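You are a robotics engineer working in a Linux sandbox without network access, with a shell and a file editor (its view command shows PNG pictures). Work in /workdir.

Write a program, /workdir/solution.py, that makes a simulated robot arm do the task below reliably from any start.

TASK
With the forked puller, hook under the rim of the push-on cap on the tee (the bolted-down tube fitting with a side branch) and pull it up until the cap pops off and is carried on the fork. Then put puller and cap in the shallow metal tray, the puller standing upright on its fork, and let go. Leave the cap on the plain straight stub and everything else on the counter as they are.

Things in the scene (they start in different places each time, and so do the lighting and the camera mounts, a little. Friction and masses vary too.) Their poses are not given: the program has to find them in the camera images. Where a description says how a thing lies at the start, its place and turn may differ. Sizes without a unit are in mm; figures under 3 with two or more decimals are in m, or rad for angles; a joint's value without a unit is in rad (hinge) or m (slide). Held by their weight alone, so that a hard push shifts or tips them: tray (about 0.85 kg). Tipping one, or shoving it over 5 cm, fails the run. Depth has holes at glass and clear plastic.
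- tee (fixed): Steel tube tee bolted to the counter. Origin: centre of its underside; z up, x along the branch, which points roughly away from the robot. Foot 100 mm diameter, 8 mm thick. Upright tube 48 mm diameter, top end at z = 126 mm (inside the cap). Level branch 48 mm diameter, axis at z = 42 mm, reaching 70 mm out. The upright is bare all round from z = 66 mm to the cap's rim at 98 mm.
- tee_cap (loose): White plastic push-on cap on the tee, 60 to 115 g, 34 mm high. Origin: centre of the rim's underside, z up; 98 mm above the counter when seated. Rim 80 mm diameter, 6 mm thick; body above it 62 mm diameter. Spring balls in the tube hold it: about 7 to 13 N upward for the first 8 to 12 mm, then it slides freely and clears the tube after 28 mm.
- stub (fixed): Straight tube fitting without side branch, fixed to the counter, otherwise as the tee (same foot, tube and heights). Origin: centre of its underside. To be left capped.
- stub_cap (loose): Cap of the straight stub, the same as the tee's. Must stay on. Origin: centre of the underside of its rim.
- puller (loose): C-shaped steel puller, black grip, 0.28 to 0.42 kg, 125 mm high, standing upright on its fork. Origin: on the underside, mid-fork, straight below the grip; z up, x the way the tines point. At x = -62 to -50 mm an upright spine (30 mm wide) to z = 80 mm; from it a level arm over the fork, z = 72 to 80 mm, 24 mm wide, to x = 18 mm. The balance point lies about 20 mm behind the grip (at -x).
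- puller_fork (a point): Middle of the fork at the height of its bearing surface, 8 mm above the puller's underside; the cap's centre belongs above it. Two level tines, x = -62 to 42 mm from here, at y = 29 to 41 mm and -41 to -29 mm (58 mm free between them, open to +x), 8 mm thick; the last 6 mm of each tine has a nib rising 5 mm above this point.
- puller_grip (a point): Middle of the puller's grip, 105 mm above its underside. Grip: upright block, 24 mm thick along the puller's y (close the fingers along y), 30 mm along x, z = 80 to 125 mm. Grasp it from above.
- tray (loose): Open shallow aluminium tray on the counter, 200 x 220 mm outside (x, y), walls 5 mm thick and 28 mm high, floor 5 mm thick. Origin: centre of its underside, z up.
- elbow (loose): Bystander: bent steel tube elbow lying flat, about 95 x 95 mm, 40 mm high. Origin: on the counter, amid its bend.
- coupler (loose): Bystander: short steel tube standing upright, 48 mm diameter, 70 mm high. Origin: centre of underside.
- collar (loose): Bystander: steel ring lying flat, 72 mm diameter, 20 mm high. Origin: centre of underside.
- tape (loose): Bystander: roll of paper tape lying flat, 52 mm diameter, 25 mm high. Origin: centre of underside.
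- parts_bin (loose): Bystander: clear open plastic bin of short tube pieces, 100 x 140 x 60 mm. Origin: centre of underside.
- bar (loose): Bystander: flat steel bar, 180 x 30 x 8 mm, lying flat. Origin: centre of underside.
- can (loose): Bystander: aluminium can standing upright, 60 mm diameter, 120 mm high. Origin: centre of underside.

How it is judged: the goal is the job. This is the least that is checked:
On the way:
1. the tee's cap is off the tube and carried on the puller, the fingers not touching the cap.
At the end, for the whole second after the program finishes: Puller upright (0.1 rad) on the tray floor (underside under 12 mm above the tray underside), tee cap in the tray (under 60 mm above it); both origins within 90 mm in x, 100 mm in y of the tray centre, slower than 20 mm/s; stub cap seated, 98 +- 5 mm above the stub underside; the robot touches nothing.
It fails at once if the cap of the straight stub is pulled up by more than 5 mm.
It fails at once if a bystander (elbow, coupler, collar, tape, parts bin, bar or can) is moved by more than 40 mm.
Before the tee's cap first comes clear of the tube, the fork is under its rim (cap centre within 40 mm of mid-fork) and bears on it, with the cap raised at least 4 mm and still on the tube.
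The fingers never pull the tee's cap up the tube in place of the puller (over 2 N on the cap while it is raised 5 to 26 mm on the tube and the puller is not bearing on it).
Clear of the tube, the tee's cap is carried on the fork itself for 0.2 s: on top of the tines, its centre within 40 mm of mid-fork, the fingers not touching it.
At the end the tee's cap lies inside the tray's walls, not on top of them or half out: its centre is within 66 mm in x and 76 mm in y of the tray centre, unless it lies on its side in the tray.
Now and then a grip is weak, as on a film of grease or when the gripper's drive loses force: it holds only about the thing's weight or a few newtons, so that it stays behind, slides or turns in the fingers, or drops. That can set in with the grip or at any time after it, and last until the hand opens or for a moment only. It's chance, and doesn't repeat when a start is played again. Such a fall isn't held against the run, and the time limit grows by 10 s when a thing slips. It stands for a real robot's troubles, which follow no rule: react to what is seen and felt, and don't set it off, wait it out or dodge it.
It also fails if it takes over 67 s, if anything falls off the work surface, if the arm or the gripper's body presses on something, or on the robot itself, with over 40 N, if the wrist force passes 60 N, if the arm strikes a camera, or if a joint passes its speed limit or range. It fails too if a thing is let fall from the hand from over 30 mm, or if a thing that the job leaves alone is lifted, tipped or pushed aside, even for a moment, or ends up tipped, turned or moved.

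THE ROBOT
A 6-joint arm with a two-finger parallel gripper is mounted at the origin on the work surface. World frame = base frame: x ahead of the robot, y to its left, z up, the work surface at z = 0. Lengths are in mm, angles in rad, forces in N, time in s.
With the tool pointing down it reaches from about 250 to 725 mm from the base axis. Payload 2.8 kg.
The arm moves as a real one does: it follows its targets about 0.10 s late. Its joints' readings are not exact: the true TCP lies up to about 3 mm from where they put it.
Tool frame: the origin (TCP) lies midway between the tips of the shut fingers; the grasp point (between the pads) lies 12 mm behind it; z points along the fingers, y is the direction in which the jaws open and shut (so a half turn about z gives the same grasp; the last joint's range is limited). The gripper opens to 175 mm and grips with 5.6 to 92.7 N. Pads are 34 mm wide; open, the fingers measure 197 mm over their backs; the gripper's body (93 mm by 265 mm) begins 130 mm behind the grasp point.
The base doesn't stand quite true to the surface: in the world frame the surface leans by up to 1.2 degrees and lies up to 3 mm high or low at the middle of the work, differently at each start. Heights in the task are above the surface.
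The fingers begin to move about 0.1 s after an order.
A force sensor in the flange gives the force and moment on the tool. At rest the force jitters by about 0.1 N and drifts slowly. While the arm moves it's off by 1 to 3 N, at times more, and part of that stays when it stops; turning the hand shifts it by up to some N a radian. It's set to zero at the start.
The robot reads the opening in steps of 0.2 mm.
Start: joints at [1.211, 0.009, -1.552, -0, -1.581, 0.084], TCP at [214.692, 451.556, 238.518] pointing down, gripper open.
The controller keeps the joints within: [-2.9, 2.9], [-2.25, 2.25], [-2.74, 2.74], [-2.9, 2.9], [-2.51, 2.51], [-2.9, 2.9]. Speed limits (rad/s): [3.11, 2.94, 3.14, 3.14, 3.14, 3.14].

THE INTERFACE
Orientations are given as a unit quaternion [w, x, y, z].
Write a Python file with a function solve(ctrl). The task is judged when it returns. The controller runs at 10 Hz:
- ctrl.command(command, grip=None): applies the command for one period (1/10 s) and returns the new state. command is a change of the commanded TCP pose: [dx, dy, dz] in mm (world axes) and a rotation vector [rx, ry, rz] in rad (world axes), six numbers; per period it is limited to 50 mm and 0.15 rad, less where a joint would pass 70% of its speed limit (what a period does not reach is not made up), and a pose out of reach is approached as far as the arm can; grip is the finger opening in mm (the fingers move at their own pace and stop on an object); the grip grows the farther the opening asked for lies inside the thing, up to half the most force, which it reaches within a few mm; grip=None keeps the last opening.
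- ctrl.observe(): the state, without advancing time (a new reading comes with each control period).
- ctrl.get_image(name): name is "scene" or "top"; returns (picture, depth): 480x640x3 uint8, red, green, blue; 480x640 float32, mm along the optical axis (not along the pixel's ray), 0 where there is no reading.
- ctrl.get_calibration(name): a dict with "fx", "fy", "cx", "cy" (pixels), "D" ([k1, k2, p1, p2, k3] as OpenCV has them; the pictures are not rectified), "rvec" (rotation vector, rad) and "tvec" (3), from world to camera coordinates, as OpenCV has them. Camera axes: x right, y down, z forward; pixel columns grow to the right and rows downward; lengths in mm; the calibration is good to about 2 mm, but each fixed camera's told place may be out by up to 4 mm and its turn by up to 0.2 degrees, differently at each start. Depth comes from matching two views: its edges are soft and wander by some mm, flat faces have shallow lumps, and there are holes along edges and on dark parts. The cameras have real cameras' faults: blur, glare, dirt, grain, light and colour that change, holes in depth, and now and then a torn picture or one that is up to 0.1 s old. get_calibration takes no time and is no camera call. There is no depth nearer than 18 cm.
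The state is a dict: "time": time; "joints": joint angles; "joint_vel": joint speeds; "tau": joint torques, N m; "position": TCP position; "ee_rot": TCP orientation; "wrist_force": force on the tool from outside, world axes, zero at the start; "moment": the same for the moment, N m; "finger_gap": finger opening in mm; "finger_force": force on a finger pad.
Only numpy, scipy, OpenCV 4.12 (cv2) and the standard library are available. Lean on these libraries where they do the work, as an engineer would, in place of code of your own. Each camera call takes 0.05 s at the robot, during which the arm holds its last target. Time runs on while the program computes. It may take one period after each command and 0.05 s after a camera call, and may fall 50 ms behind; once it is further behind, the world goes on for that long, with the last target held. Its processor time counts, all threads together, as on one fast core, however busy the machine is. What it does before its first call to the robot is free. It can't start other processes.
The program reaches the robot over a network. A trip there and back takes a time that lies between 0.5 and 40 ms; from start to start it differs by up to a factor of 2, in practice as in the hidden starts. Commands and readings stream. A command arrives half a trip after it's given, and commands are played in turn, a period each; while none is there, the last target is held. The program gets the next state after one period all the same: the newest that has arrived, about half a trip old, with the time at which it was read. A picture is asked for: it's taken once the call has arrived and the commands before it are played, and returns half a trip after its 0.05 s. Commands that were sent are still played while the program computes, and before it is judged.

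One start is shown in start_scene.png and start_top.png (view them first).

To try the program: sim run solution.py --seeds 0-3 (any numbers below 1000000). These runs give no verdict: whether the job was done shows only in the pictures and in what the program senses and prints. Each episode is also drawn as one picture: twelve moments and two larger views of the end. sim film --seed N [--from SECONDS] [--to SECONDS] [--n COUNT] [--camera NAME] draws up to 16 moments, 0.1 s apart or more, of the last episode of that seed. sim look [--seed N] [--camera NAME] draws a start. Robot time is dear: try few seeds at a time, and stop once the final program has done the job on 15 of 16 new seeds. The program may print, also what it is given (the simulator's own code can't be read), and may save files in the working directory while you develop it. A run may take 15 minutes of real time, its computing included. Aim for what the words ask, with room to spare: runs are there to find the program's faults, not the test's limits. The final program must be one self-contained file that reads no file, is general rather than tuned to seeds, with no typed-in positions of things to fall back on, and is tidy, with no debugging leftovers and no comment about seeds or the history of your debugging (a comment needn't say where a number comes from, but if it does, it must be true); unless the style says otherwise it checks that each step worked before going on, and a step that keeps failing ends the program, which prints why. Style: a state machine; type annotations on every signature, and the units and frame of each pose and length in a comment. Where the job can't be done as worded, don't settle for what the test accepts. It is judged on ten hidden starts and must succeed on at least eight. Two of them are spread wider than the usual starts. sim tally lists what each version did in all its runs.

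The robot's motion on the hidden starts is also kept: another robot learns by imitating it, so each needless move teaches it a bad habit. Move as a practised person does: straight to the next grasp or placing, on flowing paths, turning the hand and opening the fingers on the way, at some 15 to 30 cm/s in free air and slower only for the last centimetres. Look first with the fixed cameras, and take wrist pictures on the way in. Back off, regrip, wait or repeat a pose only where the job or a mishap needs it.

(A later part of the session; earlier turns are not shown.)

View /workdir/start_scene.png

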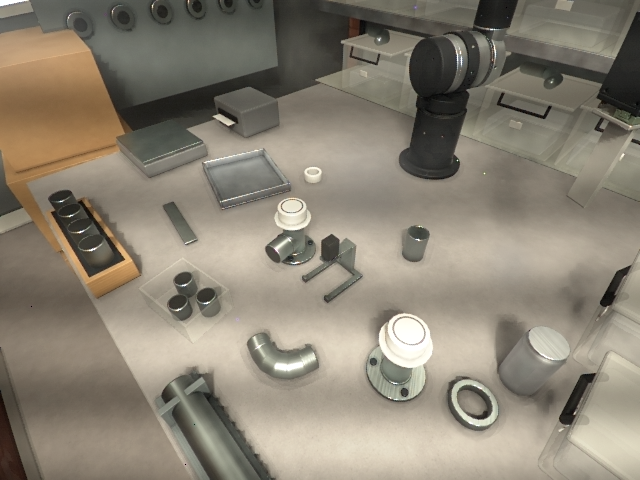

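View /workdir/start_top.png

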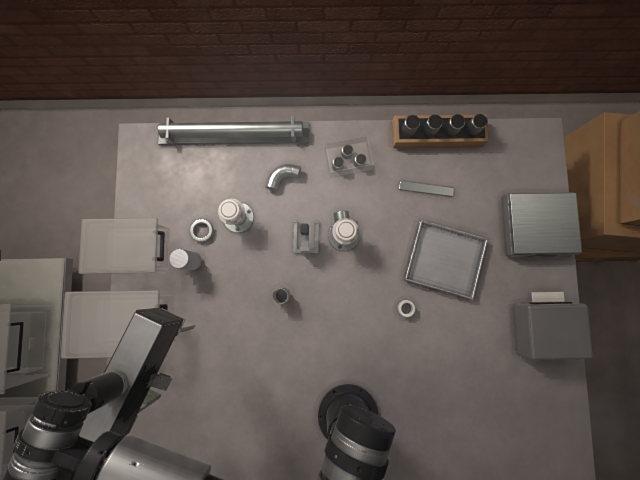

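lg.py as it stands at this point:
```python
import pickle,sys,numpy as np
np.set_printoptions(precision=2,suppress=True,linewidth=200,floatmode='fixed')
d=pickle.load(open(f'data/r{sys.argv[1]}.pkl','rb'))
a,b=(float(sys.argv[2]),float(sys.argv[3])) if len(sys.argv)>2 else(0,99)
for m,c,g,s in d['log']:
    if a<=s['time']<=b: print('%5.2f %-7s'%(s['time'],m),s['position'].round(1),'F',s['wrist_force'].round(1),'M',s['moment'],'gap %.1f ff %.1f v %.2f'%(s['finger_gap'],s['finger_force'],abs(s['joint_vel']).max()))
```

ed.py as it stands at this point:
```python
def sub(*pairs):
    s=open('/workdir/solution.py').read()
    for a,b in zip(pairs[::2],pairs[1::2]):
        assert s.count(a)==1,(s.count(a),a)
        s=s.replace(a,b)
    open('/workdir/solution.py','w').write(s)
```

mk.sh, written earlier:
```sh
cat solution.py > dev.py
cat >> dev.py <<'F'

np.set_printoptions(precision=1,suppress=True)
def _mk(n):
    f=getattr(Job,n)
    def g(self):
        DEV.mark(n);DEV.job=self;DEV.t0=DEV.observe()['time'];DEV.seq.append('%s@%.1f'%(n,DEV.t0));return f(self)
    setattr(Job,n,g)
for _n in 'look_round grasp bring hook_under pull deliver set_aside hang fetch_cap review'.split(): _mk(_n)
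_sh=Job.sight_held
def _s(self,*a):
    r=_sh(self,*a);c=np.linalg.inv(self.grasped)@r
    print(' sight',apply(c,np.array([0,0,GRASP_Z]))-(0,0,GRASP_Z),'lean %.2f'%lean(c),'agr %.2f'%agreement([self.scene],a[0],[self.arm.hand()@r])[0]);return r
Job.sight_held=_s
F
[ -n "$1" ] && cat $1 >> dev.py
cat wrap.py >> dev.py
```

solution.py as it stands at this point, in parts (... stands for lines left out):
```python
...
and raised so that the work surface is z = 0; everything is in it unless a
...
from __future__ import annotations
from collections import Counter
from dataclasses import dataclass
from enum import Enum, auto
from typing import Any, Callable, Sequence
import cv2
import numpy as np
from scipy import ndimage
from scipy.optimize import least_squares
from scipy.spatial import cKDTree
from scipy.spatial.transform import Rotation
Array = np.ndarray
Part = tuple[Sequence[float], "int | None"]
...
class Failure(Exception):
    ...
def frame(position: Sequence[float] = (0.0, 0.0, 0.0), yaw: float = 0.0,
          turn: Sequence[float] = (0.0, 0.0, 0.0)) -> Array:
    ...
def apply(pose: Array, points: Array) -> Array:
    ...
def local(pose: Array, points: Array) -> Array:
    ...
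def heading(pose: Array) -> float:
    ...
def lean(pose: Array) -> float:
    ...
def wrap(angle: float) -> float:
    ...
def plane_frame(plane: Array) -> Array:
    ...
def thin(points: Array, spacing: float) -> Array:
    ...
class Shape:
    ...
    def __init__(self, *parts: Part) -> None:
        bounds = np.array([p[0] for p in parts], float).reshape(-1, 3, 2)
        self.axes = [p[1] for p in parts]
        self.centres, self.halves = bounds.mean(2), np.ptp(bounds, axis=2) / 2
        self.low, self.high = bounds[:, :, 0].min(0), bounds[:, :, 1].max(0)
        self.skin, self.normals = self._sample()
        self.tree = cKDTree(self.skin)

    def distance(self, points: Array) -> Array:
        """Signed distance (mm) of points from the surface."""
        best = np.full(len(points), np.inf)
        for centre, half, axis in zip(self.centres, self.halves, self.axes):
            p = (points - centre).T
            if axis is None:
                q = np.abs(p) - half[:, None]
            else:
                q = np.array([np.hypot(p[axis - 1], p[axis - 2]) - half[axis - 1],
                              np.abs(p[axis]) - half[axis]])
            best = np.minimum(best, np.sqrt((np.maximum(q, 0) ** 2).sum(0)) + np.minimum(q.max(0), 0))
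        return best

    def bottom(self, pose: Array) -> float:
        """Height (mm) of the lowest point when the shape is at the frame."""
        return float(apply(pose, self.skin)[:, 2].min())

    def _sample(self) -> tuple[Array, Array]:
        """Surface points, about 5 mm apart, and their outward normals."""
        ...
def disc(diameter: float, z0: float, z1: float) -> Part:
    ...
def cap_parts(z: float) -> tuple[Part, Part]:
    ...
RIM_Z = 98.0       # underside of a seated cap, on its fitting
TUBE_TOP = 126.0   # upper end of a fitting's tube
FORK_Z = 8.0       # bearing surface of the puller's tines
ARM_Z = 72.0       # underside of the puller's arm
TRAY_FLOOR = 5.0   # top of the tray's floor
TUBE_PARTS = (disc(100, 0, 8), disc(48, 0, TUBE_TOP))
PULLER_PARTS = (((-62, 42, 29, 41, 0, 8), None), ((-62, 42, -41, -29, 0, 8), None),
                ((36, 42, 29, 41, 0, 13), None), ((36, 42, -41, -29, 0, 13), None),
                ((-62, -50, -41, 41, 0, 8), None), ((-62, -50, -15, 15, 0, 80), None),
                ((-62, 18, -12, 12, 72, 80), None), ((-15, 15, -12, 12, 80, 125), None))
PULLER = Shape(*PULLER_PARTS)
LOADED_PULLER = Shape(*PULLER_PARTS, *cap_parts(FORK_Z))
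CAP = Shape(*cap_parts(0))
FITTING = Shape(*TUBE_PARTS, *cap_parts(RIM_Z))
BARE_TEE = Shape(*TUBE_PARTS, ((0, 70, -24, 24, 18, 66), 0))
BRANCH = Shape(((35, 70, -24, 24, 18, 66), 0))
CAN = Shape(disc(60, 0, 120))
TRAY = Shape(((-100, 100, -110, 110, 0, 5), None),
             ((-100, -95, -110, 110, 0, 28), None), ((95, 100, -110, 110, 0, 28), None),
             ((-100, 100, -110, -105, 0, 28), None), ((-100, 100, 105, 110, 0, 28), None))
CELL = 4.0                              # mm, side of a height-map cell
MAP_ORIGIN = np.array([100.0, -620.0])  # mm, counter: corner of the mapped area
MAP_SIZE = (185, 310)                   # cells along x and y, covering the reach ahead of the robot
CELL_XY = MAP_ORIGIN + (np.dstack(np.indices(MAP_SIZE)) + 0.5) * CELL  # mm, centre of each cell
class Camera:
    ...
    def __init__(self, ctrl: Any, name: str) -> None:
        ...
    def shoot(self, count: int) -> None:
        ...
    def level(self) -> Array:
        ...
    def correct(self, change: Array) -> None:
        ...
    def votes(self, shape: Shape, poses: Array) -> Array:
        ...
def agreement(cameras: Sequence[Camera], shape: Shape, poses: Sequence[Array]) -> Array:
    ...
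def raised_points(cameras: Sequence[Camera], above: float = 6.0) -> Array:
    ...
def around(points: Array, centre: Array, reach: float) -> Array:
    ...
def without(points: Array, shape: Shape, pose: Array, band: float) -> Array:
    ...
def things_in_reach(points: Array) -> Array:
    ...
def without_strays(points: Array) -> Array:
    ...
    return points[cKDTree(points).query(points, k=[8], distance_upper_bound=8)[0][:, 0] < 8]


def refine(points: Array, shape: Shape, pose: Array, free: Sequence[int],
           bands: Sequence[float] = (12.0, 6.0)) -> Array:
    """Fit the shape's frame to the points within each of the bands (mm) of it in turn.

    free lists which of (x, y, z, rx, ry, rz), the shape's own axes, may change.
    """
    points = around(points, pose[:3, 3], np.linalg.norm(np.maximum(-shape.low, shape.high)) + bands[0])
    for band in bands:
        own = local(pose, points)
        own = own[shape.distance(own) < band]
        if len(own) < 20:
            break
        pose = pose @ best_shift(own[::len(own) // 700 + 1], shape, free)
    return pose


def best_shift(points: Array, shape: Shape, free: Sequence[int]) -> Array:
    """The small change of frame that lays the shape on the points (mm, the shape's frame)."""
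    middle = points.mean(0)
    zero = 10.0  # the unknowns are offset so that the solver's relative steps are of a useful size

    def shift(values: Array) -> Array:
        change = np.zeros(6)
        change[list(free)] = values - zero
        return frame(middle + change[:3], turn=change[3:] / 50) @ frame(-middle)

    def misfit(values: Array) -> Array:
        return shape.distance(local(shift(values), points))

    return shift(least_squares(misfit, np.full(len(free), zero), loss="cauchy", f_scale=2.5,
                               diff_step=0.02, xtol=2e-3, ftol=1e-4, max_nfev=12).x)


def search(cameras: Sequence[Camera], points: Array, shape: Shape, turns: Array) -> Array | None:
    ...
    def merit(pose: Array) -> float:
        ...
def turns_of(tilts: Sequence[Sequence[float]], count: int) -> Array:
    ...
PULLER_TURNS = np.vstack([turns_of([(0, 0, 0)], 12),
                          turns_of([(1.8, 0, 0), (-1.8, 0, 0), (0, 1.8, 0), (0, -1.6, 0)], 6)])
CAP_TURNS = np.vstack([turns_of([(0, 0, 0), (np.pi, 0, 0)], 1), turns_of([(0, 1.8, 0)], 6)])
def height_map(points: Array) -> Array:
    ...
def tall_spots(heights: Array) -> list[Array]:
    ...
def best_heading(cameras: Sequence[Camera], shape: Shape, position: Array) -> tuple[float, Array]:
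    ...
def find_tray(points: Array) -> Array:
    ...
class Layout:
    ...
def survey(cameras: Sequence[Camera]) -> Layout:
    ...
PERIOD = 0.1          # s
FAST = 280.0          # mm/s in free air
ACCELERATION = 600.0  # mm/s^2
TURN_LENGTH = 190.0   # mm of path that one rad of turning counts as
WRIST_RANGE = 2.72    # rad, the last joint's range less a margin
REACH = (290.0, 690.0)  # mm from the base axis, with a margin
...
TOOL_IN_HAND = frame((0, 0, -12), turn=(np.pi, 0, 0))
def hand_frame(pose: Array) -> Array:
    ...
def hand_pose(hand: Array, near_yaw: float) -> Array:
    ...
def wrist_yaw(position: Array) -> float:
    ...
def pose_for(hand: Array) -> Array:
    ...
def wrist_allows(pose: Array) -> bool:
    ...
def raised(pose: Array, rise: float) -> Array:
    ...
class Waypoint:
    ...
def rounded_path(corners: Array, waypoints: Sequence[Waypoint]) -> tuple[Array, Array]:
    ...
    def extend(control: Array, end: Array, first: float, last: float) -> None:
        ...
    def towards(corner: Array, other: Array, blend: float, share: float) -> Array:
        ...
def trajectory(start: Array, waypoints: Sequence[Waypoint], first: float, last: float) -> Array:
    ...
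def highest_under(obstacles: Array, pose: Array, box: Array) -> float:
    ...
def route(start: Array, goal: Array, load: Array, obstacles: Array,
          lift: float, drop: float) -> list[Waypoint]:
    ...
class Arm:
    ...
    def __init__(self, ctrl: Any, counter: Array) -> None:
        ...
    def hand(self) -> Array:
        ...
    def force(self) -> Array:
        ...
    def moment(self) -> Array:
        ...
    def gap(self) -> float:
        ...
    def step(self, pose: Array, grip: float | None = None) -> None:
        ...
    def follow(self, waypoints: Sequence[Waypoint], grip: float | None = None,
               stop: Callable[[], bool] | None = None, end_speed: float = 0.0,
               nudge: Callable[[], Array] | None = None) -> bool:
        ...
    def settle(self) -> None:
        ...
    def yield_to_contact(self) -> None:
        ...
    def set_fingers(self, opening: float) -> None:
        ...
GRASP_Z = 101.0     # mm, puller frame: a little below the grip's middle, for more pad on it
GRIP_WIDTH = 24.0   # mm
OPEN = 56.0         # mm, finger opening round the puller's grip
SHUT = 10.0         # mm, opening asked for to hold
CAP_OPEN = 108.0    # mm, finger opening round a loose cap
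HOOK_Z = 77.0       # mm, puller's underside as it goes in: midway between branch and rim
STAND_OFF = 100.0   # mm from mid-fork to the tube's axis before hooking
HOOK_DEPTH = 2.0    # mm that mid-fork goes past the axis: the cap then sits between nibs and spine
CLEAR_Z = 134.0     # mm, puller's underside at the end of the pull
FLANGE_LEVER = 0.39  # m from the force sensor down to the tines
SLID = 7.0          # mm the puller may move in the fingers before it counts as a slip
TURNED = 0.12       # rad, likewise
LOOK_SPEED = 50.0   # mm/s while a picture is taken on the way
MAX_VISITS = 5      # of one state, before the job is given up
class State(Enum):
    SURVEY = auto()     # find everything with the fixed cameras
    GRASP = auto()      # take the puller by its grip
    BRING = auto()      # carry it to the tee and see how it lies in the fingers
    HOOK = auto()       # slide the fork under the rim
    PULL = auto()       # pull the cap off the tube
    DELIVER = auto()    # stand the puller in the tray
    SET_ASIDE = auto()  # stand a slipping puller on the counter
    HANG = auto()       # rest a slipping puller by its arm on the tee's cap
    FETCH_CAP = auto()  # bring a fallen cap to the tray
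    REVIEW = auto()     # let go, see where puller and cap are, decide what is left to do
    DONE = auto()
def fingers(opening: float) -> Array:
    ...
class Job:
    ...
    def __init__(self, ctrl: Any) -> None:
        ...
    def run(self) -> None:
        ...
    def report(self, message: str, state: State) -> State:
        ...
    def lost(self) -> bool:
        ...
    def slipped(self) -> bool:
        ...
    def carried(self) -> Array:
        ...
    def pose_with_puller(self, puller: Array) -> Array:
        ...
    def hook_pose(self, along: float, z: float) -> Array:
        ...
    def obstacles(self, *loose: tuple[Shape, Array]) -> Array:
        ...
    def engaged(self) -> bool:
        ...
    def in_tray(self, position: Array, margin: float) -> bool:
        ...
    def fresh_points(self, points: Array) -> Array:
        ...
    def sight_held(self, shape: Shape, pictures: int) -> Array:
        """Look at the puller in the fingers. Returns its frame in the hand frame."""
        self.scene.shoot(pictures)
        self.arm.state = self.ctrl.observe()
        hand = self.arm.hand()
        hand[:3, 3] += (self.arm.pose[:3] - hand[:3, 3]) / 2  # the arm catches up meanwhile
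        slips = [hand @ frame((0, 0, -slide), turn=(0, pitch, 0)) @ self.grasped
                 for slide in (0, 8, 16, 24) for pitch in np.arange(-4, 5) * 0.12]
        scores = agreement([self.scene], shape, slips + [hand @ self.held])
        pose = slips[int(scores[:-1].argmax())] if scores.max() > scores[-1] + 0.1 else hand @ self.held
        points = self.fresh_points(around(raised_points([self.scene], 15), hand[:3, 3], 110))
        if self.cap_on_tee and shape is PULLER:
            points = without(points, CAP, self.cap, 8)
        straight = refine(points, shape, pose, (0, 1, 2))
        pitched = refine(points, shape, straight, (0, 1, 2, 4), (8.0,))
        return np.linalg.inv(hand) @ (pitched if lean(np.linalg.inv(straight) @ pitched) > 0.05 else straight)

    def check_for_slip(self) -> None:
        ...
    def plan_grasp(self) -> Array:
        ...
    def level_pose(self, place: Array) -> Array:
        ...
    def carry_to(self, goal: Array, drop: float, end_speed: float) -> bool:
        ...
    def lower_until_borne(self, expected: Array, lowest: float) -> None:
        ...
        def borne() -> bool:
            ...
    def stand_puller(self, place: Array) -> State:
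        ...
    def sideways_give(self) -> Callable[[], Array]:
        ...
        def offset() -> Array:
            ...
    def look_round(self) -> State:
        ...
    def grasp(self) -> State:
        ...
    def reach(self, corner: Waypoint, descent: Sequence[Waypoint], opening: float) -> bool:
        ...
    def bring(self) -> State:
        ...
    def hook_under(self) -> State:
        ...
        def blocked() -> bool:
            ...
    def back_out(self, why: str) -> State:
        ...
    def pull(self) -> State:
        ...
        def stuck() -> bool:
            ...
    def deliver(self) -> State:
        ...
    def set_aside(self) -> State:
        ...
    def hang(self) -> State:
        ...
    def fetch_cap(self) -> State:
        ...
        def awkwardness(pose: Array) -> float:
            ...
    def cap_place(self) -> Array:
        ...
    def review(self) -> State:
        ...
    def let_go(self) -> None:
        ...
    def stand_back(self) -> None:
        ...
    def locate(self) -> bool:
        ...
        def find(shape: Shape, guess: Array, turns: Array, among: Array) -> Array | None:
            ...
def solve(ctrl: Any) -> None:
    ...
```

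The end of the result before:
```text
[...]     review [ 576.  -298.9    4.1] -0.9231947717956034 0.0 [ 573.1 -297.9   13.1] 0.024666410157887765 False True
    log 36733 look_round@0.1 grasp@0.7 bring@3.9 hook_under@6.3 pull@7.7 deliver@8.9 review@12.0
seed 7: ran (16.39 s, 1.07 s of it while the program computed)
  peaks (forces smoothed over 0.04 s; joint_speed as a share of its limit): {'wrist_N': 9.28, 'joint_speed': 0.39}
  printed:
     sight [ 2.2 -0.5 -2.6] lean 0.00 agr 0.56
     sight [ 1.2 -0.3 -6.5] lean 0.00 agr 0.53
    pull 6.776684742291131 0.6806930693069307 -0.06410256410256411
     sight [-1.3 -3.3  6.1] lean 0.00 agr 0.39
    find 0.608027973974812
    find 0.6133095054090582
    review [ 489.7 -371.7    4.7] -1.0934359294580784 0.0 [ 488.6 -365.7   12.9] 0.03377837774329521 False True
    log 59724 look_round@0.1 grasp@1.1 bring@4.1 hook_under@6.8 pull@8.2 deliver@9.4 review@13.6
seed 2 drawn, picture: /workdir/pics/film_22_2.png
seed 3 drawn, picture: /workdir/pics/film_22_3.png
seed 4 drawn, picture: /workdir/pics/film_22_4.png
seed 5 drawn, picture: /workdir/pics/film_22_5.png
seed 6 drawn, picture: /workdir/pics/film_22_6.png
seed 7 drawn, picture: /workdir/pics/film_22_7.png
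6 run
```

```bash
cd /workdir; cat > rp.py <<'E'
from solution import *
import pickle
np.set_printoptions(precision=1,suppress=True)
class C:
    def __init__(s,d): s.d=d;s.q=[i[3] for i in d['img'][:6]];s.st=d['img'][0][2]
    def get_calibration(s,n): return s.d['cal'][n]
    def get_image(s,n): return s.q.pop(0)
    def observe(s): return s.st
def load(k):
    d=pickle.load(open(f'data/r{k}.pkl','rb'));c=C(d);j=Job(c);j.look_round();return d,c,j
def proj(cam,P):
    T=np.linalg.inv(cam.pose);return cv2.projectPoints(P.astype(float),cv2.Rodrigues(T[:3,:3])[0],T[:3,3],cam.matrix,cam.distortion)[0][:,0]
def crop(cam,im,ctr,things=(),R=65,Z=3):
    u,v=proj(cam,ctr[None])[0].astype(int);u0,v0=np.clip(u-R,0,640-2*R),np.clip(v-R,0,480-2*R);sl=np.s_[v0:v0+2*R,u0:u0+2*R]
    x=im[1][sl];z=local(cam.pose,ctr)[2];h=cv2.applyColorMap(np.clip((x-z+100)*255/250,0,255).astype('u1'),cv2.COLORMAP_TURBO);h[x==0]=0
    o=[cv2.resize(a,None,fx=Z,fy=Z,interpolation=0) for a in(im[0][sl][...,::-1],h,im[0][sl][...,::-1])]
    for P,col in things:
        for p in (proj(cam,P)-(u0,v0)+.5)*Z: cv2.circle(o[2],tuple(p.astype(int)),0,col,-1)
    return np.hstack(o)
E
cat > t4.py <<'E'
from rp import *
import sys
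d,c,j=load(sys.argv[1]);rows=[];seen=set()
for m,n,s,im in d['img'][6:]:
    if n=='scene' and m not in seen:
        seen.add(m);j.arm.state=s;h=j.arm.hand();rows.append(crop(j.scene,im,h[:3,3]-(0,0,60),Z=4)[:,:1040])
cv2.imwrite('d.png',np.vstack([np.hstack(rows[:2]),np.hstack(rows[2:4])]))
E
python3 t4.py 49230; python3 lg.py 49230 3.8 14
```

View /workdir/d.png

```text
 3.83 grasp   [492.20 -60.40 110.40] F [ 0.30 -1.40 -0.90] M [-0.07  0.03  0.01] gap 55.9 ff 0.0 v 0.27
 3.93 grasp   [492.00 -59.90  97.80] F [-0.60 -1.40 -0.10] M [-0.05  0.03  0.03] gap 55.9 ff 0.0 v 0.21
 4.03 grasp   [491.60 -59.50  89.30] F [ 0.70 -0.90 -0.40] M [-0.05  0.02  0.02] gap 55.9 ff 0.0 v 0.10
 4.13 grasp   [491.80 -59.30  86.30] F [-0.30 -0.30 -0.60] M [-0.06  0.01  0.04] gap 55.9 ff 0.0 v 0.03
 4.23 grasp   [492.30 -59.20  86.30] F [-0.20 -0.70  0.40] M [-0.05  0.02  0.02] gap 40.3 ff 0.0 v 0.00
 4.33 grasp   [492.50 -59.10  86.30] F [ 1.10 -1.00  1.00] M [-0.11 -0.16  0.03] gap 23.8 ff 46.2 v 0.00
 4.43 bring   [492.50 -59.10  86.30] F [ 0.30 -1.00  0.00] M [-0.10  0.02  0.03] gap 23.8 ff 46.2 v 0.00
 4.53 bring   [491.20 -58.90  87.50] F [-0.80 -0.80 -5.20] M [0.01 0.02 0.05] gap 23.8 ff 46.2 v 0.17
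 4.63 bring   [490.40 -58.90  96.70] F [ 0.60 -0.10 -5.90] M [0.03 0.02 0.03] gap 23.8 ff 46.2 v 0.27
 4.73 bring   [491.60 -58.90 113.70] F [ 0.10  0.90 -4.30] M [ 0.01 -0.08  0.02] gap 23.8 ff 46.2 v 0.38
 4.83 bring   [492.30 -57.40 134.20] F [-0.30 -1.30 -3.80] M [-0.15 -0.10  0.03] gap 23.8 ff 46.2 v 0.38
 4.93 bring   [492.30 -50.90 152.40] F [-0.50 -1.10 -2.20] M [-0.17 -0.05  0.01] gap 23.8 ff 46.2 v 0.61
 5.03 bring   [491.10 -38.40 164.70] F [ 0.80 -0.90 -2.20] M [-0.19 -0.07  0.03] gap 23.8 ff 46.2 v 0.98
 5.13 bring   [488.90 -19.70 171.50] F [ 1.40 -1.30 -2.60] M [-0.10  0.00  0.04] gap 23.8 ff 46.2 v 1.24
 5.23 bring   [486.60   2.30 176.60] F [ 1.30 -0.60 -2.90] M [ 0.00 -0.10  0.01] gap 23.8 ff 46.2 v 1.32
 5.33 bring   [483.60  24.60 180.90] F [ 1.50  0.20 -4.40] M [ 0.02 -0.09  0.01] gap 23.8 ff 46.2 v 1.33
 5.43 bring   [481.10  46.80 185.60] F [ 1.30 -1.00 -4.10] M [-0.00 -0.13  0.04] gap 23.8 ff 46.2 v 1.33
 5.53 bring   [478.70  68.90 190.30] F [ 2.40 -0.30 -4.60] M [-0.02 -0.17 -0.00] gap 23.8 ff 46.2 v 1.33
 5.63 bring   [476.40  91.00 195.70] F [ 1.20 -1.00 -3.80] M [-0.02 -0.14  0.01] gap 23.8 ff 46.2 v 1.33
 5.73 bring   [474.20 113.20 201.80] F [ 2.80  0.50 -2.40] M [-0.03 -0.18 -0.02] gap 23.8 ff 46.2 v 1.32
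 5.83 bring   [471.70 135.40 206.90] F [ 2.10 -1.20 -1.60] M [-0.05 -0.17 -0.00] gap 23.8 ff 46.2 v 1.31
 5.93 bring   [469.10 157.50 211.50] F [ 1.90 -0.60 -2.50] M [-0.05 -0.22 -0.05] gap 23.8 ff 46.2 v 1.30
 6.03 bring   [466.60 179.60 216.20] F [ 3.50 -1.50 -3.70] M [-0.09 -0.26 -0.05] gap 23.8 ff 46.2 v 1.30
 6.13 bring   [464.00 201.70 221.00] F [ 3.40 -0.90 -3.40] M [-0.10 -0.24 -0.04] gap 23.8 ff 46.2 v 1.29
 6.23 bring   [461.50 223.80 225.70] F [ 2.80 -1.20 -3.60] M [-0.13 -0.32 -0.08] gap 23.8 ff 46.2 v 1.27
 6.33 bring   [458.90 245.80 230.50] F [ 3.10 -1.10 -3.80] M [-0.09 -0.26 -0.09] gap 23.8 ff 46.2 v 1.24
 6.43 bring   [456.70 266.80 234.60] F [ 4.00 -0.70 -3.20] M [-0.00 -0.27 -0.10] gap 23.8 ff 46.2 v 1.07
 6.53 bring   [454.60 284.00 235.20] F [ 4.60 -0.30 -2.80] M [ 0.06 -0.30 -0.11] gap 23.8 ff 46.2 v 0.79
 6.63 bring   [452.10 295.30 229.30] F [ 4.10 -0.90 -2.30] M [-0.08 -0.23 -0.12] gap 23.8 ff 46.2 v 0.51
 6.73 bring   [452.60 303.40 217.70] F [ 3.60 -1.20 -0.20] M [ 0.00 -0.32 -0.12] gap 23.8 ff 46.2 v 0.33
 6.83 bring   [452.00 305.60 200.00] F [ 4.30 -1.80 -4.90] M [-0.11 -0.30 -0.13] gap 23.8 ff 46.2 v 0.31
 6.93 bring   [451.60 305.10 184.80] F [ 4.10 -1.50 -5.20] M [-0.16 -0.28 -0.15] gap 23.8 ff 46.2 v 0.24
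 7.03 bring   [451.90 304.60 175.10] F [ 4.50 -2.20 -4.90] M [-0.19 -0.30 -0.12] gap 23.8 ff 46.2 v 0.12
 7.13 bring   [452.20 304.40 171.20] F [ 3.90 -2.20 -3.80] M [-0.17 -0.32 -0.12] gap 23.8 ff 46.2 v 0.03
 7.40 hook_under [452.80 304.30 170.10] F [ 4.10 -2.80 -2.40] M [-0.20 -0.29 -0.12] gap 23.8 ff 46.2 v 0.03
 7.50 hook_under [454.20 304.20 168.50] F [ 3.20 -1.60 -3.60] M [-0.12 -0.06 -0.13] gap 23.8 ff 46.2 v 0.12
 7.60 hook_under [462.90 304.00 168.80] F [ 2.60 -1.70 -3.60] M [-0.12 -0.13 -0.11] gap 23.8 ff 46.2 v 0.27
 7.70 hook_under [475.50 302.60 168.90] F [ 4.60 -2.20 -3.20] M [-0.12 -0.38 -0.11] gap 23.8 ff 46.2 v 0.28
 7.80 hook_under [485.50 300.00 168.20] F [ 4.80 -1.60 -2.90] M [-0.16 -0.40 -0.10] gap 23.8 ff 46.2 v 0.20
 7.90 hook_under [492.10 297.80 168.00] F [ 4.50 -1.50 -3.20] M [-0.16 -0.30 -0.11] gap 23.8 ff 46.2 v 0.15
 8.00 hook_under [498.10 296.50 168.60] F [ 4.50 -1.40 -3.90] M [-0.17 -0.32 -0.14] gap 23.8 ff 46.2 v 0.16
 8.10 hook_under [504.40 295.30 169.10] F [ 3.80 -1.20 -3.10] M [-0.12 -0.28 -0.13] gap 23.8 ff 46.2 v 0.16
 8.20 hook_under [510.70 293.90 169.10] F [ 3.60 -1.60 -3.50] M [-0.16 -0.30 -0.12] gap 23.8 ff 46.2 v 0.16
 8.30 hook_under [517.00 292.50 169.00] F [ 4.20 -1.30 -3.00] M [-0.15 -0.31 -0.12] gap 23.8 ff 46.2 v 0.17
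 8.40 hook_under [523.30 291.10 168.90] F [ 4.30 -1.40 -3.90] M [-0.13 -0.32 -0.14] gap 23.8 ff 46.2 v 0.17
 8.50 hook_under [529.70 289.70 168.90] F [ 4.10 -1.40 -3.00] M [-0.14 -0.31 -0.14] gap 23.8 ff 46.2 v 0.17
 8.60 hook_under [535.30 288.50 168.70] F [ 4.80 -1.00 -2.70] M [-0.14 -0.41 -0.14] gap 23.8 ff 46.2 v 0.11
 8.70 pull    [537.60 287.60 168.70] F [ 5.30 -2.00 -3.80] M [-0.16 -0.42 -0.12] gap 23.8 ff 46.2 v 0.05
 8.80 pull    [537.50 287.40 170.80] F [ 4.20 -1.50 -3.40] M [-0.14 -0.28 -0.12] gap 23.8 ff 46.2 v 0.07
 8.90 pull    [537.40 287.40 174.10] F [ 4.40 -1.90 -3.40] M [-0.17 -0.33 -0.13] gap 23.8 ff 46.2 v 0.08
 9.00 pull    [537.50 287.40 178.40] F [ 4.00 -1.90 -3.70] M [-0.15 -0.32 -0.11] gap 23.8 ff 46.2 v 0.08
 9.10 pull    [537.60 287.50 183.10] F [ 2.90 -1.40 -8.40] M [-0.05 -0.18 -0.17] gap 23.8 ff 46.2 v 0.08
 9.20 pull    [537.40 287.30 187.00] F [  5.10  -1.70 -10.60] M [-0.10 -0.43 -0.14] gap 23.8 ff 46.2 v 0.08
 9.30 pull    [537.40 287.30 191.50] F [ 3.70 -1.90 -4.60] M [-0.15 -0.21 -0.13] gap 23.8 ff 46.2 v 0.09
 9.40 pull    [537.90 287.70 197.10] F [ 4.60 -1.30 -4.70] M [-0.15 -0.36 -0.15] gap 23.8 ff 46.2 v 0.09
 9.50 pull    [537.80 287.60 202.20] F [ 4.10 -2.40 -5.40] M [-0.18 -0.30 -0.14] gap 23.8 ff 46.2 v 0.13
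 9.60 pull    [537.50 287.40 209.60] F [ 4.30 -2.40 -4.40] M [-0.16 -0.29 -0.14] gap 23.8 ff 46.2 v 0.18
 9.70 pull    [537.80 287.60 219.20] F [ 4.50 -1.10 -3.40] M [-0.09 -0.30 -0.15] gap 23.8 ff 46.2 v 0.18
 9.96 deliver [537.50 286.90 227.40] F [ 4.00 -1.10 -6.50] M [-0.13 -0.31 -0.16] gap 23.8 ff 46.2 v 0.11
10.06 deliver [536.70 285.10 233.50] F [ 4.60 -0.80 -5.20] M [ 0.07 -0.33 -0.13] gap 23.8 ff 46.2 v 0.17
10.16 deliver [536.60 278.60 243.30] F [ 3.30  0.40 -5.70] M [ 0.07 -0.20 -0.15] gap 23.8 ff 46.2 v 0.18
10.26 deliver [536.30 264.90 250.90] F [ 5.80  0.10 -2.60] M [ 0.31 -0.60 -0.16] gap 23.8 ff 46.2 v 0.32
10.36 deliver [531.30 242.20 250.80] F [ 3.10 -0.40 -3.30] M [-0.03 -0.21 -0.14] gap 23.8 ff 46.2 v 0.51
10.46 deliver [527.30 215.90 247.20] F [ 3.90 -0.20 -4.40] M [-0.06 -0.29 -0.14] gap 23.8 ff 46.2 v 0.54
10.56 deliver [523.40 188.70 243.20] F [ 3.30 -1.70 -3.50] M [-0.09 -0.29 -0.13] gap 23.8 ff 46.2 v 0.49
10.66 deliver [519.60 161.70 239.20] F [ 4.30 -1.10 -4.70] M [-0.13 -0.33 -0.15] gap 23.8 ff 46.2 v 0.44
10.76 deliver [515.80 134.80 235.00] F [ 5.20 -0.10 -4.60] M [-0.09 -0.29 -0.15] gap 23.8 ff 46.2 v 0.46
10.86 deliver [512.00 107.90 230.80] F [ 4.30 -1.00 -4.90] M [-0.11 -0.31 -0.13] gap 23.8 ff 46.2 v 0.48
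10.96 deliver [508.20  81.00 226.60] F [ 4.50 -0.80 -3.50] M [-0.15 -0.31 -0.15] gap 23.8 ff 46.2 v 0.50
11.06 deliver [504.40  54.20 222.50] F [ 5.40 -1.00 -3.70] M [-0.13 -0.30 -0.16] gap 23.8 ff 46.2 v 0.51
11.16 deliver [500.70  27.30 218.30] F [ 5.40 -1.20 -4.00] M [-0.13 -0.34 -0.14] gap 23.8 ff 46.2 v 0.53
11.26 deliver [496.90   0.40 214.20] F [ 3.30 -0.30 -4.60] M [-0.12 -0.28 -0.12] gap 23.8 ff 46.2 v 0.54
11.36 deliver [493.10 -26.50 210.00] F [ 4.60 -1.10 -4.50] M [-0.11 -0.32 -0.17] gap 23.8 ff 46.2 v 0.55
11.46 deliver [489.30 -53.30 205.80] F [ 3.30 -1.80 -3.70] M [-0.12 -0.29 -0.13] gap 23.8 ff 46.2 v 0.55
11.56 deliver [485.60 -80.20 202.30] F [ 3.90 -1.20 -4.90] M [-0.13 -0.28 -0.13] gap 23.8 ff 46.2 v 0.55
11.66 deliver [ 482.20 -107.20  199.60] F [ 4.10 -1.00 -3.00] M [-0.11 -0.30 -0.14] gap 23.8 ff 46.2 v 0.55
11.76 deliver [ 477.80 -133.90  194.90] F [ 3.50 -2.10 -4.50] M [-0.13 -0.33 -0.10] gap 23.8 ff 46.2 v 0.55
11.86 deliver [ 472.80 -160.40  189.40] F [ 3.60 -2.80 -4.00] M [-0.10 -0.26 -0.14] gap 23.8 ff 46.2 v 0.54
11.96 deliver [ 469.00 -187.20  185.20] F [ 3.70 -1.30 -3.60] M [-0.09 -0.30 -0.15] gap 23.8 ff 46.2 v 0.53
12.06 deliver [ 465.40 -213.90  181.10] F [ 4.80 -0.40 -4.30] M [-0.13 -0.34 -0.15] gap 23.8 ff 46.2 v 0.52
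12.16 deliver [ 461.70 -240.70  177.00] F [ 4.30 -1.50 -3.20] M [-0.10 -0.29 -0.13] gap 23.8 ff 46.2 v 0.50
12.26 deliver [ 458.00 -267.50  172.90] F [ 4.70 -0.70 -3.50] M [-0.10 -0.31 -0.15] gap 23.8 ff 46.2 v 0.48
12.36 deliver [ 454.50 -293.80  168.60] F [ 4.80 -1.50 -3.50] M [-0.18 -0.30 -0.15] gap 23.8 ff 46.2 v 0.44
12.46 deliver [ 451.40 -317.30  162.60] F [ 4.30 -3.10 -3.20] M [-0.39 -0.30 -0.14] gap 23.8 ff 46.2 v 0.34
12.56 deliver [ 449.40 -333.60  153.00] F [ 3.20 -4.00 -3.90] M [-0.47 -0.24 -0.12] gap 23.8 ff 46.2 v 0.22
12.66 deliver [ 449.80 -341.20  142.40] F [ 4.70 -4.10 -4.50] M [-0.43 -0.33 -0.13] gap 23.8 ff 46.2 v 0.19
12.92 deliver [ 450.30 -342.50  132.50] F [ 4.20 -2.00 -2.20] M [-0.12 -0.34 -0.12] gap 23.8 ff 46.2 v 0.11
13.02 deliver [ 450.70 -342.90  125.70] F [ 3.80 -2.40 -2.80] M [-0.15 -0.33 -0.13] gap 23.8 ff 46.2 v 0.18
13.12 deliver [ 449.80 -342.40  114.30] F [ 4.10 -1.30 -5.20] M [-0.15 -0.30 -0.13] gap 23.8 ff 46.2 v 0.20
13.22 deliver [ 449.10 -342.00  103.10] F [ 3.80 -2.00 -5.20] M [-0.13 -0.30 -0.15] gap 23.8 ff 46.2 v 0.19
13.32 deliver [ 449.00 -341.50   94.60] F [ 4.70 -1.20 -5.70] M [-0.12 -0.35 -0.17] gap 23.8 ff 46.2 v 0.11
13.42 deliver [ 449.30 -341.40   90.80] F [ 3.90 -1.90 -4.90] M [-0.13 -0.31 -0.11] gap 23.8 ff 46.2 v 0.05
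13.52 deliver [ 449.90 -341.60   89.90] F [ 4.00 -1.80 -4.10] M [-0.15 -0.30 -0.11] gap 23.8 ff 46.2 v 0.03
13.62 deliver [ 450.10 -341.80   89.10] F [ 4.10 -1.70 -4.20] M [-0.14 -0.31 -0.12] gap 23.8 ff 46.2 v 0.03
13.72 deliver [ 450.00 -341.70   87.60] F [ 4.10 -2.00 -4.50] M [-0.14 -0.29 -0.11] gap 23.8 ff 46.2 v 0.03
13.82 deliver [ 450.20 -341.80   86.50] F [ 5.50 -1.50  5.50] M [ 0.43 -0.21 -0.18] gap 23.9 ff 46.3 v 0.01
13.92 deliver [ 450.30 -341.80   86.50] F [ 4.40 -1.50  8.60] M [ 0.48  0.16 -0.13] gap 23.9 ff 46.3 v 0.00
```

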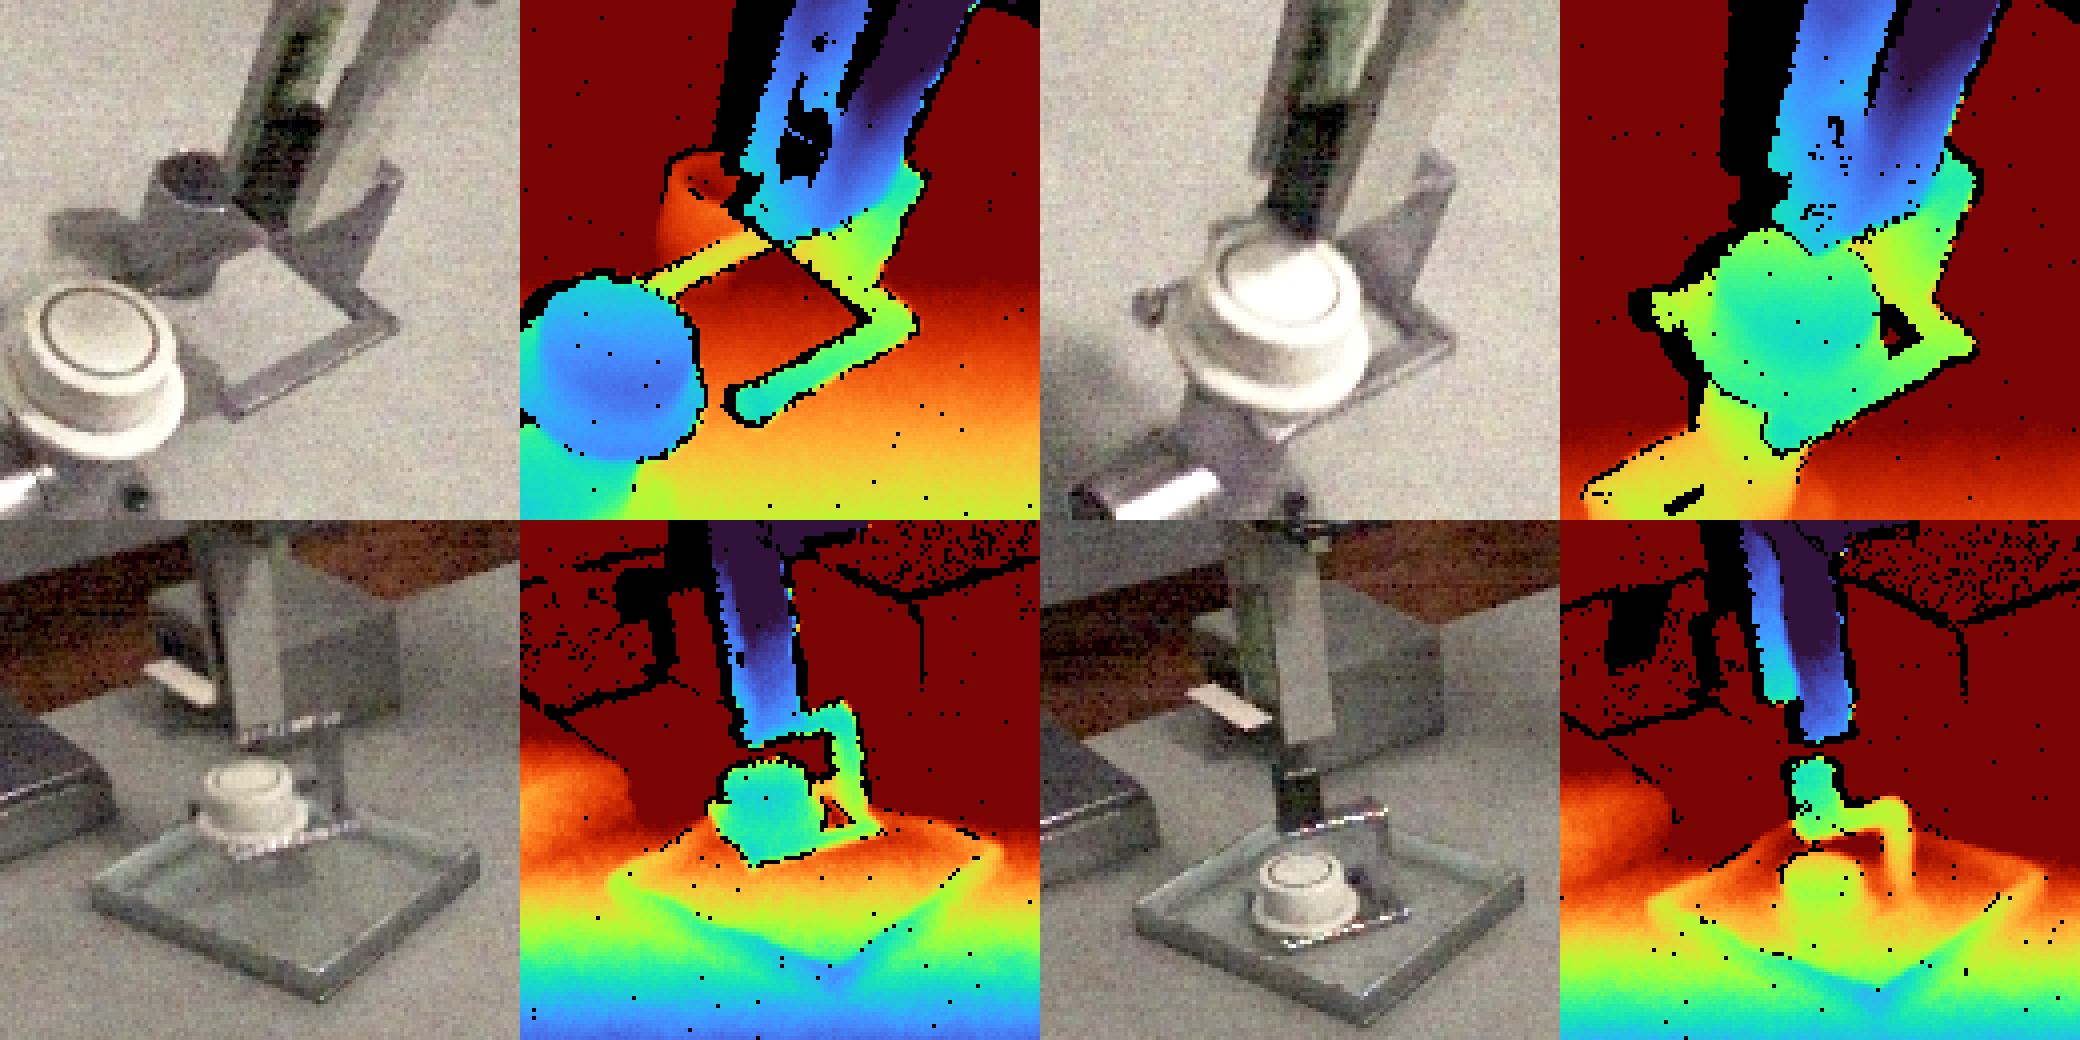

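```bash
cd /workdir; python3 - <<'E'
from ed import sub
s=open('/workdir/solution.py').read()
a=s.index("    def distance(self");b=s.index("    def bottom(")
sub(s[a:b],'''    def distance(self, points: Array, eye: Array | None = None) -> Array:
        """Signed distance (mm) of points from the surface.

        Given the place of an eye (mm), only those faces of the boxes count that
        are turned towards it, so that a thin part is not fitted by its back.
        """
        best = np.full(len(points), np.inf)
        for centre, half, axis in zip(self.centres, self.halves, self.axes):
            p = (points - centre).T
            if axis is None:
                q = np.abs(p) - half[:, None]
            else:
                q = np.array([np.hypot(p[axis - 1], p[axis - 2]) - half[axis - 1],
                              np.abs(p[axis]) - half[axis]])
            beyond = np.maximum(q, 0) ** 2
            if axis is None and eye is not None:
                ahead = p * np.sign(eye - centre)[:, None] - half[:, None]
                gap = np.sqrt((ahead ** 2 + beyond.sum(0) - beyond).clip(0).min(0))
                gap = np.where((ahead < 0).all(0), -gap, gap)
            else:
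                gap = np.sqrt(beyond.sum(0)) + np.minimum(q.max(0), 0)
            best = np.minimum(best, gap) if eye is None else np.where(np.abs(gap) < np.abs(best), gap, best)
        return best

''',
"bands: Sequence[float] = (12.0, 6.0)) -> Array:","bands: Sequence[float] = (12.0, 6.0), eye: Array | None = None) -> Array:",
"the shape's own axes, may change.\n","the shape's own axes, may change.\n    eye is the place (mm) of the camera, if the points are all from one.\n",
"shape, free)\n    return pose","shape, free,\n                                 None if eye is None else local(pose, eye))\n    return pose",
"free: Sequence[int]) -> Array:\n    \"\"\"The small","free: Sequence[int], eye: Array | None) -> Array:\n    \"\"\"The small",
"local(shift(values), points))","local(shift(values), points), eye)",
"        hand[:3, 3] += (self.arm.pose[:3] - hand[:3, 3]) / 2  # the arm catches up meanwhile\n","",
'''        straight = refine(points, shape, pose, (0, 1, 2))
        pitched = refine(points, shape, straight, (0, 1, 2, 4), (8.0,))
''','''        eye = self.scene.pose[:3, 3]
        straight = refine(points, shape, pose, (0, 1, 2), eye=eye)
        pitched = refine(points, shape, straight, (0, 1, 2, 4), (8.0,), eye)
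''')
E
cat > t5.py <<'E'
from rp import *
import sys,time
for k in sys.argv[1:]:
    d,c,j=load(k);j.plan_grasp()
    for ph,shape,n in(('bring',PULLER,2),('look',PULLER,2),('pull',LOADED_PULLER,1),('deliver',LOADED_PULLER,1)):
        I=[i for i in d['img'] if i[0]==ph and i[1]=='scene'][:n]
        if not I: continue
        c.st=j.arm.state=I[-1][2];h=j.arm.hand()
        half=np.pi*(abs(wrap(heading(h)-heading(j.hook)))>1.6) if ph in('bring','look') else half
        j.grasped=frame((0,0,-101),half);o=[]
        for off in((0,0,0),(5,0,0),(-5,0,0),(0,5,0),(0,-5,0)):
            c.q=[i[3] for i in I];j.held=j.grasped@frame(off);t=time.time();r=j.sight_held(shape,n);t=time.time()-t
            e=np.linalg.inv(j.grasped)@r;o.append(apply(e,np.array([0,0,101]))-(0,0,101))
        print(k,ph,np.mean(o,0),np.ptp(o,axis=0),'lean %.2f t %.3f agr %.2f'%(lean(e),t,agreement([j.scene],shape,[h@r])[0]))
E
python3 t5.py 82492 44522 60312 49230 36733 59724 49778 35646
```

```text
82492 bring [ 2.8 -0.7 -1.4] [0.1 0.2 0.1] lean 0.00 t 0.156 agr 0.43
82492 pull [ 1.8  0.3 -5.4] [0. 0. 0.] lean 0.00 t 0.066 agr 0.55
82492 deliver [0.2 0.9 2.4] [2.9 4.4 1.6] lean 0.00 t 0.057 agr 0.35
44522 bring [ 4.6 -2.4 -1.4] [2.  1.5 0.6] lean 0.00 t 0.085 agr 0.37
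44522 pull [ 2.2 -2.5 -4.4] [3.5 3.3 3.6] lean 0.00 t 0.119 agr 0.46
44522 deliver [ 3.7 -4.6  3.9] [1.2 0.7 1.3] lean 0.00 t 0.053 agr 0.45
60312 bring [ 0.4 -1.3 -1.4] [0.3 0.2 0.2] lean 0.00 t 0.073 agr 0.49
60312 pull [-0.6 -1.2 -5. ] [0. 0. 0.] lean 0.00 t 0.072 agr 0.52
60312 deliver [-1.2 -1.7  3.9] [1.3 0.4 1.2] lean 0.00 t 0.074 agr 0.46
49230 bring [ 3.9 -2.7 -1.3] [0.3 0.2 0.2] lean 0.00 t 0.072 agr 0.44
49230 pull [10.5 -2.  -4.2] [0.6 0.8 1.4] lean 0.00 t 0.085 agr 0.52
49230 deliver [ 6.4 -1.4  6.8] [6.3 4.6 0.3] lean 0.00 t 0.088 agr 0.30
36733 bring [ 1.6 -3.3 -1.8] [0.  0.1 0.1] lean 0.00 t 0.092 agr 0.55
36733 pull [ 0.8 -3.3 -5.1] [0.4 0.2 0.3] lean 0.00 t 0.078 agr 0.59
36733 deliver [-1.4 -1.   3.4] [7.3 0.3 1. ] lean 0.12 t 0.090 agr 0.43
59724 bring [ 2.7 -0.7 -3.2] [0.4 0.8 0.4] lean 0.00 t 0.125 agr 0.59
59724 pull [ 1.6 -0.6 -6.3] [1.5 0.5 0.2] lean 0.00 t 0.064 agr 0.53
59724 deliver [-0.6 -3.3  3.4] [1.  0.5 0.6] lean 0.00 t 0.065 agr 0.46
49778 look [ 2.5 -1.5 -2.9] [2.6 0.4 1.4] lean 0.03 t 0.170 agr 0.43
35646 look [ 0.4 -2.5 -1.7] [1.4 2.5 0.5] lean 0.00 t 0.099 agr 0.36
```

```bash
cd /workdir; python3 - <<'E'
from ed import sub
sub("        self.arm.state = self.ctrl.observe()\n","")
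E
cat > probe.py <<'E'
_pl=Job.pull
def _p(self):
    arm=self.arm;arm.settle();ins=arm.pose.copy();ys=[]
    for sg in(1,-1):
        m0=arm.moment
        for d in np.arange(0,12,.7):
            arm.step(ins+np.r_[self.hook[:3,1]*sg*d,0,0,0])
            if abs((arm.moment-m0)@self.hook[:3,0])>.3: break
        ys.append(local(self.hook,(arm.hand()@self.held)[:3,3])[1])
        arm.follow([Waypoint(ins,50)]);arm.settle()
    v=local(self.hook,self.scene.pose[:3,3])+(100,0,-100)
    print('PROBE',np.array(ys),'centre %.1f'%np.mean(ys),'view',v/np.linalg.norm(v))
    return _pl(self)
Job.pull=_p
E
sh mk.sh probe.py; sim run dev.py --seeds 8-15 | grep -v -e find -e drawn -e printed
```

```text
seed 8: ran (17.62 s, 0.9 s of it while the program computed)
  peaks (forces smoothed over 0.04 s; joint_speed as a share of its limit): {'wrist_N': 14.01, 'joint_speed': 0.22}
     sight [-0.1 -4.7 -0.7] lean 0.00 agr 0.45
    PROBE [ 3.6 -6.6] centre -1.5 view [0.7 0.4 0.6]
     sight [-1.  -4.1 -0.1] lean 0.00 agr 0.49
    pull 7.845892307264277 0.5792079207920793 -0.12561576354679801
     sight [-1.4 -5.4  0.8] lean 0.00 agr 0.49
    review [ 574.8 -275.     4.4] 0.27432502295685957 0.0 [ 575.8 -276.    13.7] 0.023147101265223385 False True
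    log 47121 look_round@0.1 grasp@1.0 bring@4.5 hook_under@6.5 pull@10.6 deliver@11.7 review@14.8
seed 9: ran (18.57 s, 0.94 s of it while the program computed)
  peaks (forces smoothed over 0.04 s; joint_speed as a share of its limit): {'wrist_N': 10.45, 'joint_speed': 0.26}
     sight [ 0.2 -1.  -0.9] lean 0.00 agr 0.33
    PROBE [ 4.4 -5.8] centre -0.7 view [0.6 0.1 0.8]
     sight [-2.7 -0.1  0.2] lean 0.00 agr 0.39
    pull 7.775105157251529 0.4845360824742268 -0.19843342036553527
     sight [-3.2 -1.5  0.5] lean 0.00 agr 0.52
    review [ 572.2 -257.6    4.8] 0.32369954682123325 0.0 [ 568.  -258.2   13.3] 0.02443366653085217 False True
    log 60550 look_round@0.1 grasp@0.9 bring@3.8 hook_under@5.9 pull@10.2 deliver@11.5 review@15.8
seed 10: ran (17.07 s, 0.74 s of it while the program computed)
  peaks (forces smoothed over 0.04 s; joint_speed as a share of its limit): {'wrist_N': 14.69, 'joint_speed': 0.42}
     sight [ 0.5 -1.4 -1.1] lean 0.00 agr 0.54
    PROBE [ 3.8 -6.2] centre -1.2 view [0.3 0.7 0.6]
     sight [-0.3 -1.7 -0.1] lean 0.00 agr 0.56
    pull 7.947427046308538 0.6119047619047618 -0.1079136690647482
     sight [-1.7 -2.9 -1.1] lean 0.00 agr 0.47
    review [ 558.1 -346.1    4.4] -0.36239521956666726 0.0 [ 557.2 -347.5   13. ] 0.010837563199059716 False True
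    log 101053 look_round@0.1 grasp@0.8 bring@3.8 hook_under@5.8 pull@10.0 deliver@11.2 review@14.3
seed 11: ran (17.47 s, 0.72 s of it while the program computed)
  peaks (forces smoothed over 0.04 s; joint_speed as a share of its limit): {'wrist_N': 8.97, 'joint_speed': 0.52}
     sight [ 0.6 -4.3 -1.6] lean 0.00 agr 0.33
    PROBE [ 3.3 -6.9] centre -1.8 view [0.1 0.8 0.6]
     sight [ 1.3 -3.7  0.5] lean 0.00 agr 0.49
    pull 6.488005173146469 0.6113744075829384 -0.10981308411214954
     sight [ 2.  -3.5  0.6] lean 0.00 agr 0.53
    review [ 498.1 -307.1    4.2] -0.9712094541347072 0.0 [ 496.7 -308.3   12.8] 0.026459516699445927 False True
    log 77159 look_round@0.1 grasp@0.8 bring@3.4 hook_under@6.3 pull@10.5 deliver@11.7 review@14.6
seed 12: ran (18.26 s, 0.62 s of it while the program computed)
  peaks (forces smoothed over 0.04 s; joint_speed as a share of its limit): {'wrist_N': 16.71, 'joint_speed': 0.4}
     sight [ 1.9  0.8 -0.4] lean 0.00 agr 0.49
    PROBE [ 3.8 -6.1] centre -1.1 view [0.5 0.4 0.8]
     sight [1.3 0.1 0.4] lean 0.00 agr 0.56
    pull 7.757783277164048 0.6692111959287532 -0.08142493638676844
     sight [-0.6 -0.4 -0.8] lean 0.00 agr 0.46
    review [ 474.1 -205.7    2.8] -0.8009259652854364 0.0 [ 472.4 -207.9   12.5] 0.03839783136185924 False True
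    log 62828 look_round@0.0 grasp@0.6 bring@3.8 hook_under@6.4 pull@10.6 deliver@11.8 review@15.4
seed 13: ran (19.39 s, 0.46 s of it while the program computed)
  peaks (forces smoothed over 0.04 s; joint_speed as a share of its limit): {'wrist_N': 14.3, 'joint_speed': 0.39}
     sight [-0.8  1.  -0.9] lean 0.00 agr 0.46
    PROBE [ 4.7 -5.1] centre -0.2 view [0.6 0.4 0.7]
     sight [-1.   0.8  0.5] lean 0.00 agr 0.51
    pull 6.89385094204135 0.6982543640897756 -0.06265664160401002
     sight [-0.4 -3.5  0.8] lean 0.00 agr 0.52
    review [ 450.9 -385.8    4.1] -1.1089660733740614 0.0 [ 448.9 -384.3   11.9] 0.03727080735325076 False True
    log 78152 look_round@0.0 grasp@0.6 bring@3.8 hook_under@6.7 pull@10.9 deliver@12.0 review@16.6
seed 14: ran (17.63 s, 0.51 s of it while the program computed)
  peaks (forces smoothed over 0.04 s; joint_speed as a share of its limit): {'wrist_N': 13.43, 'joint_speed': 0.44}
     sight [-1.6 -0.7 -0.4] lean 0.00 agr 0.37
    PROBE [ 2.6 -7.4] centre -2.4 view [0.7 0.2 0.7]
     sight [-2.  -0.7  1.7] lean 0.00 agr 0.48
    pull 7.068487242687418 0.6812652068126521 -0.07804878048780488
     sight [-3.2 -2.7 -0.6] lean 0.00 agr 0.46
    review [ 516.6 -370.8    5.2] 0.3700162200575761 0.0 [ 513.7 -376.9   14.1] 0.01642821713242824 False True
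    log 73917 look_round@0.0 grasp@0.7 bring@3.8 hook_under@5.5 pull@9.8 deliver@11.0 review@14.8
seed 15: ran (16.15 s, 0.42 s of it while the program computed)
  peaks (forces smoothed over 0.04 s; joint_speed as a share of its limit): {'wrist_N': 13.26, 'joint_speed': 0.17}
     sight [-0.6 -1.4 -1.5] lean 0.00 agr 0.52
    PROBE [ 4.3 -5.7] centre -0.7 view [0.2 0.8 0.6]
     sight [-1.3 -0.7  0.1] lean 0.00 agr 0.55
    pull 7.709344246993602 0.6314553990610329 -0.0883054892601432
     sight [-1.1 -2.  -1.1] lean 0.00 agr 0.45
    review [ 583.1 -337.     3.3] -0.42581946905154483 0.0 [ 577.  -337.1   11.8] 0.04060775124410503 False True
    log 70148 look_round@0.1 grasp@0.7 bring@3.7 hook_under@5.1 pull@9.2 deliver@10.3 review@13.4
8 run
```

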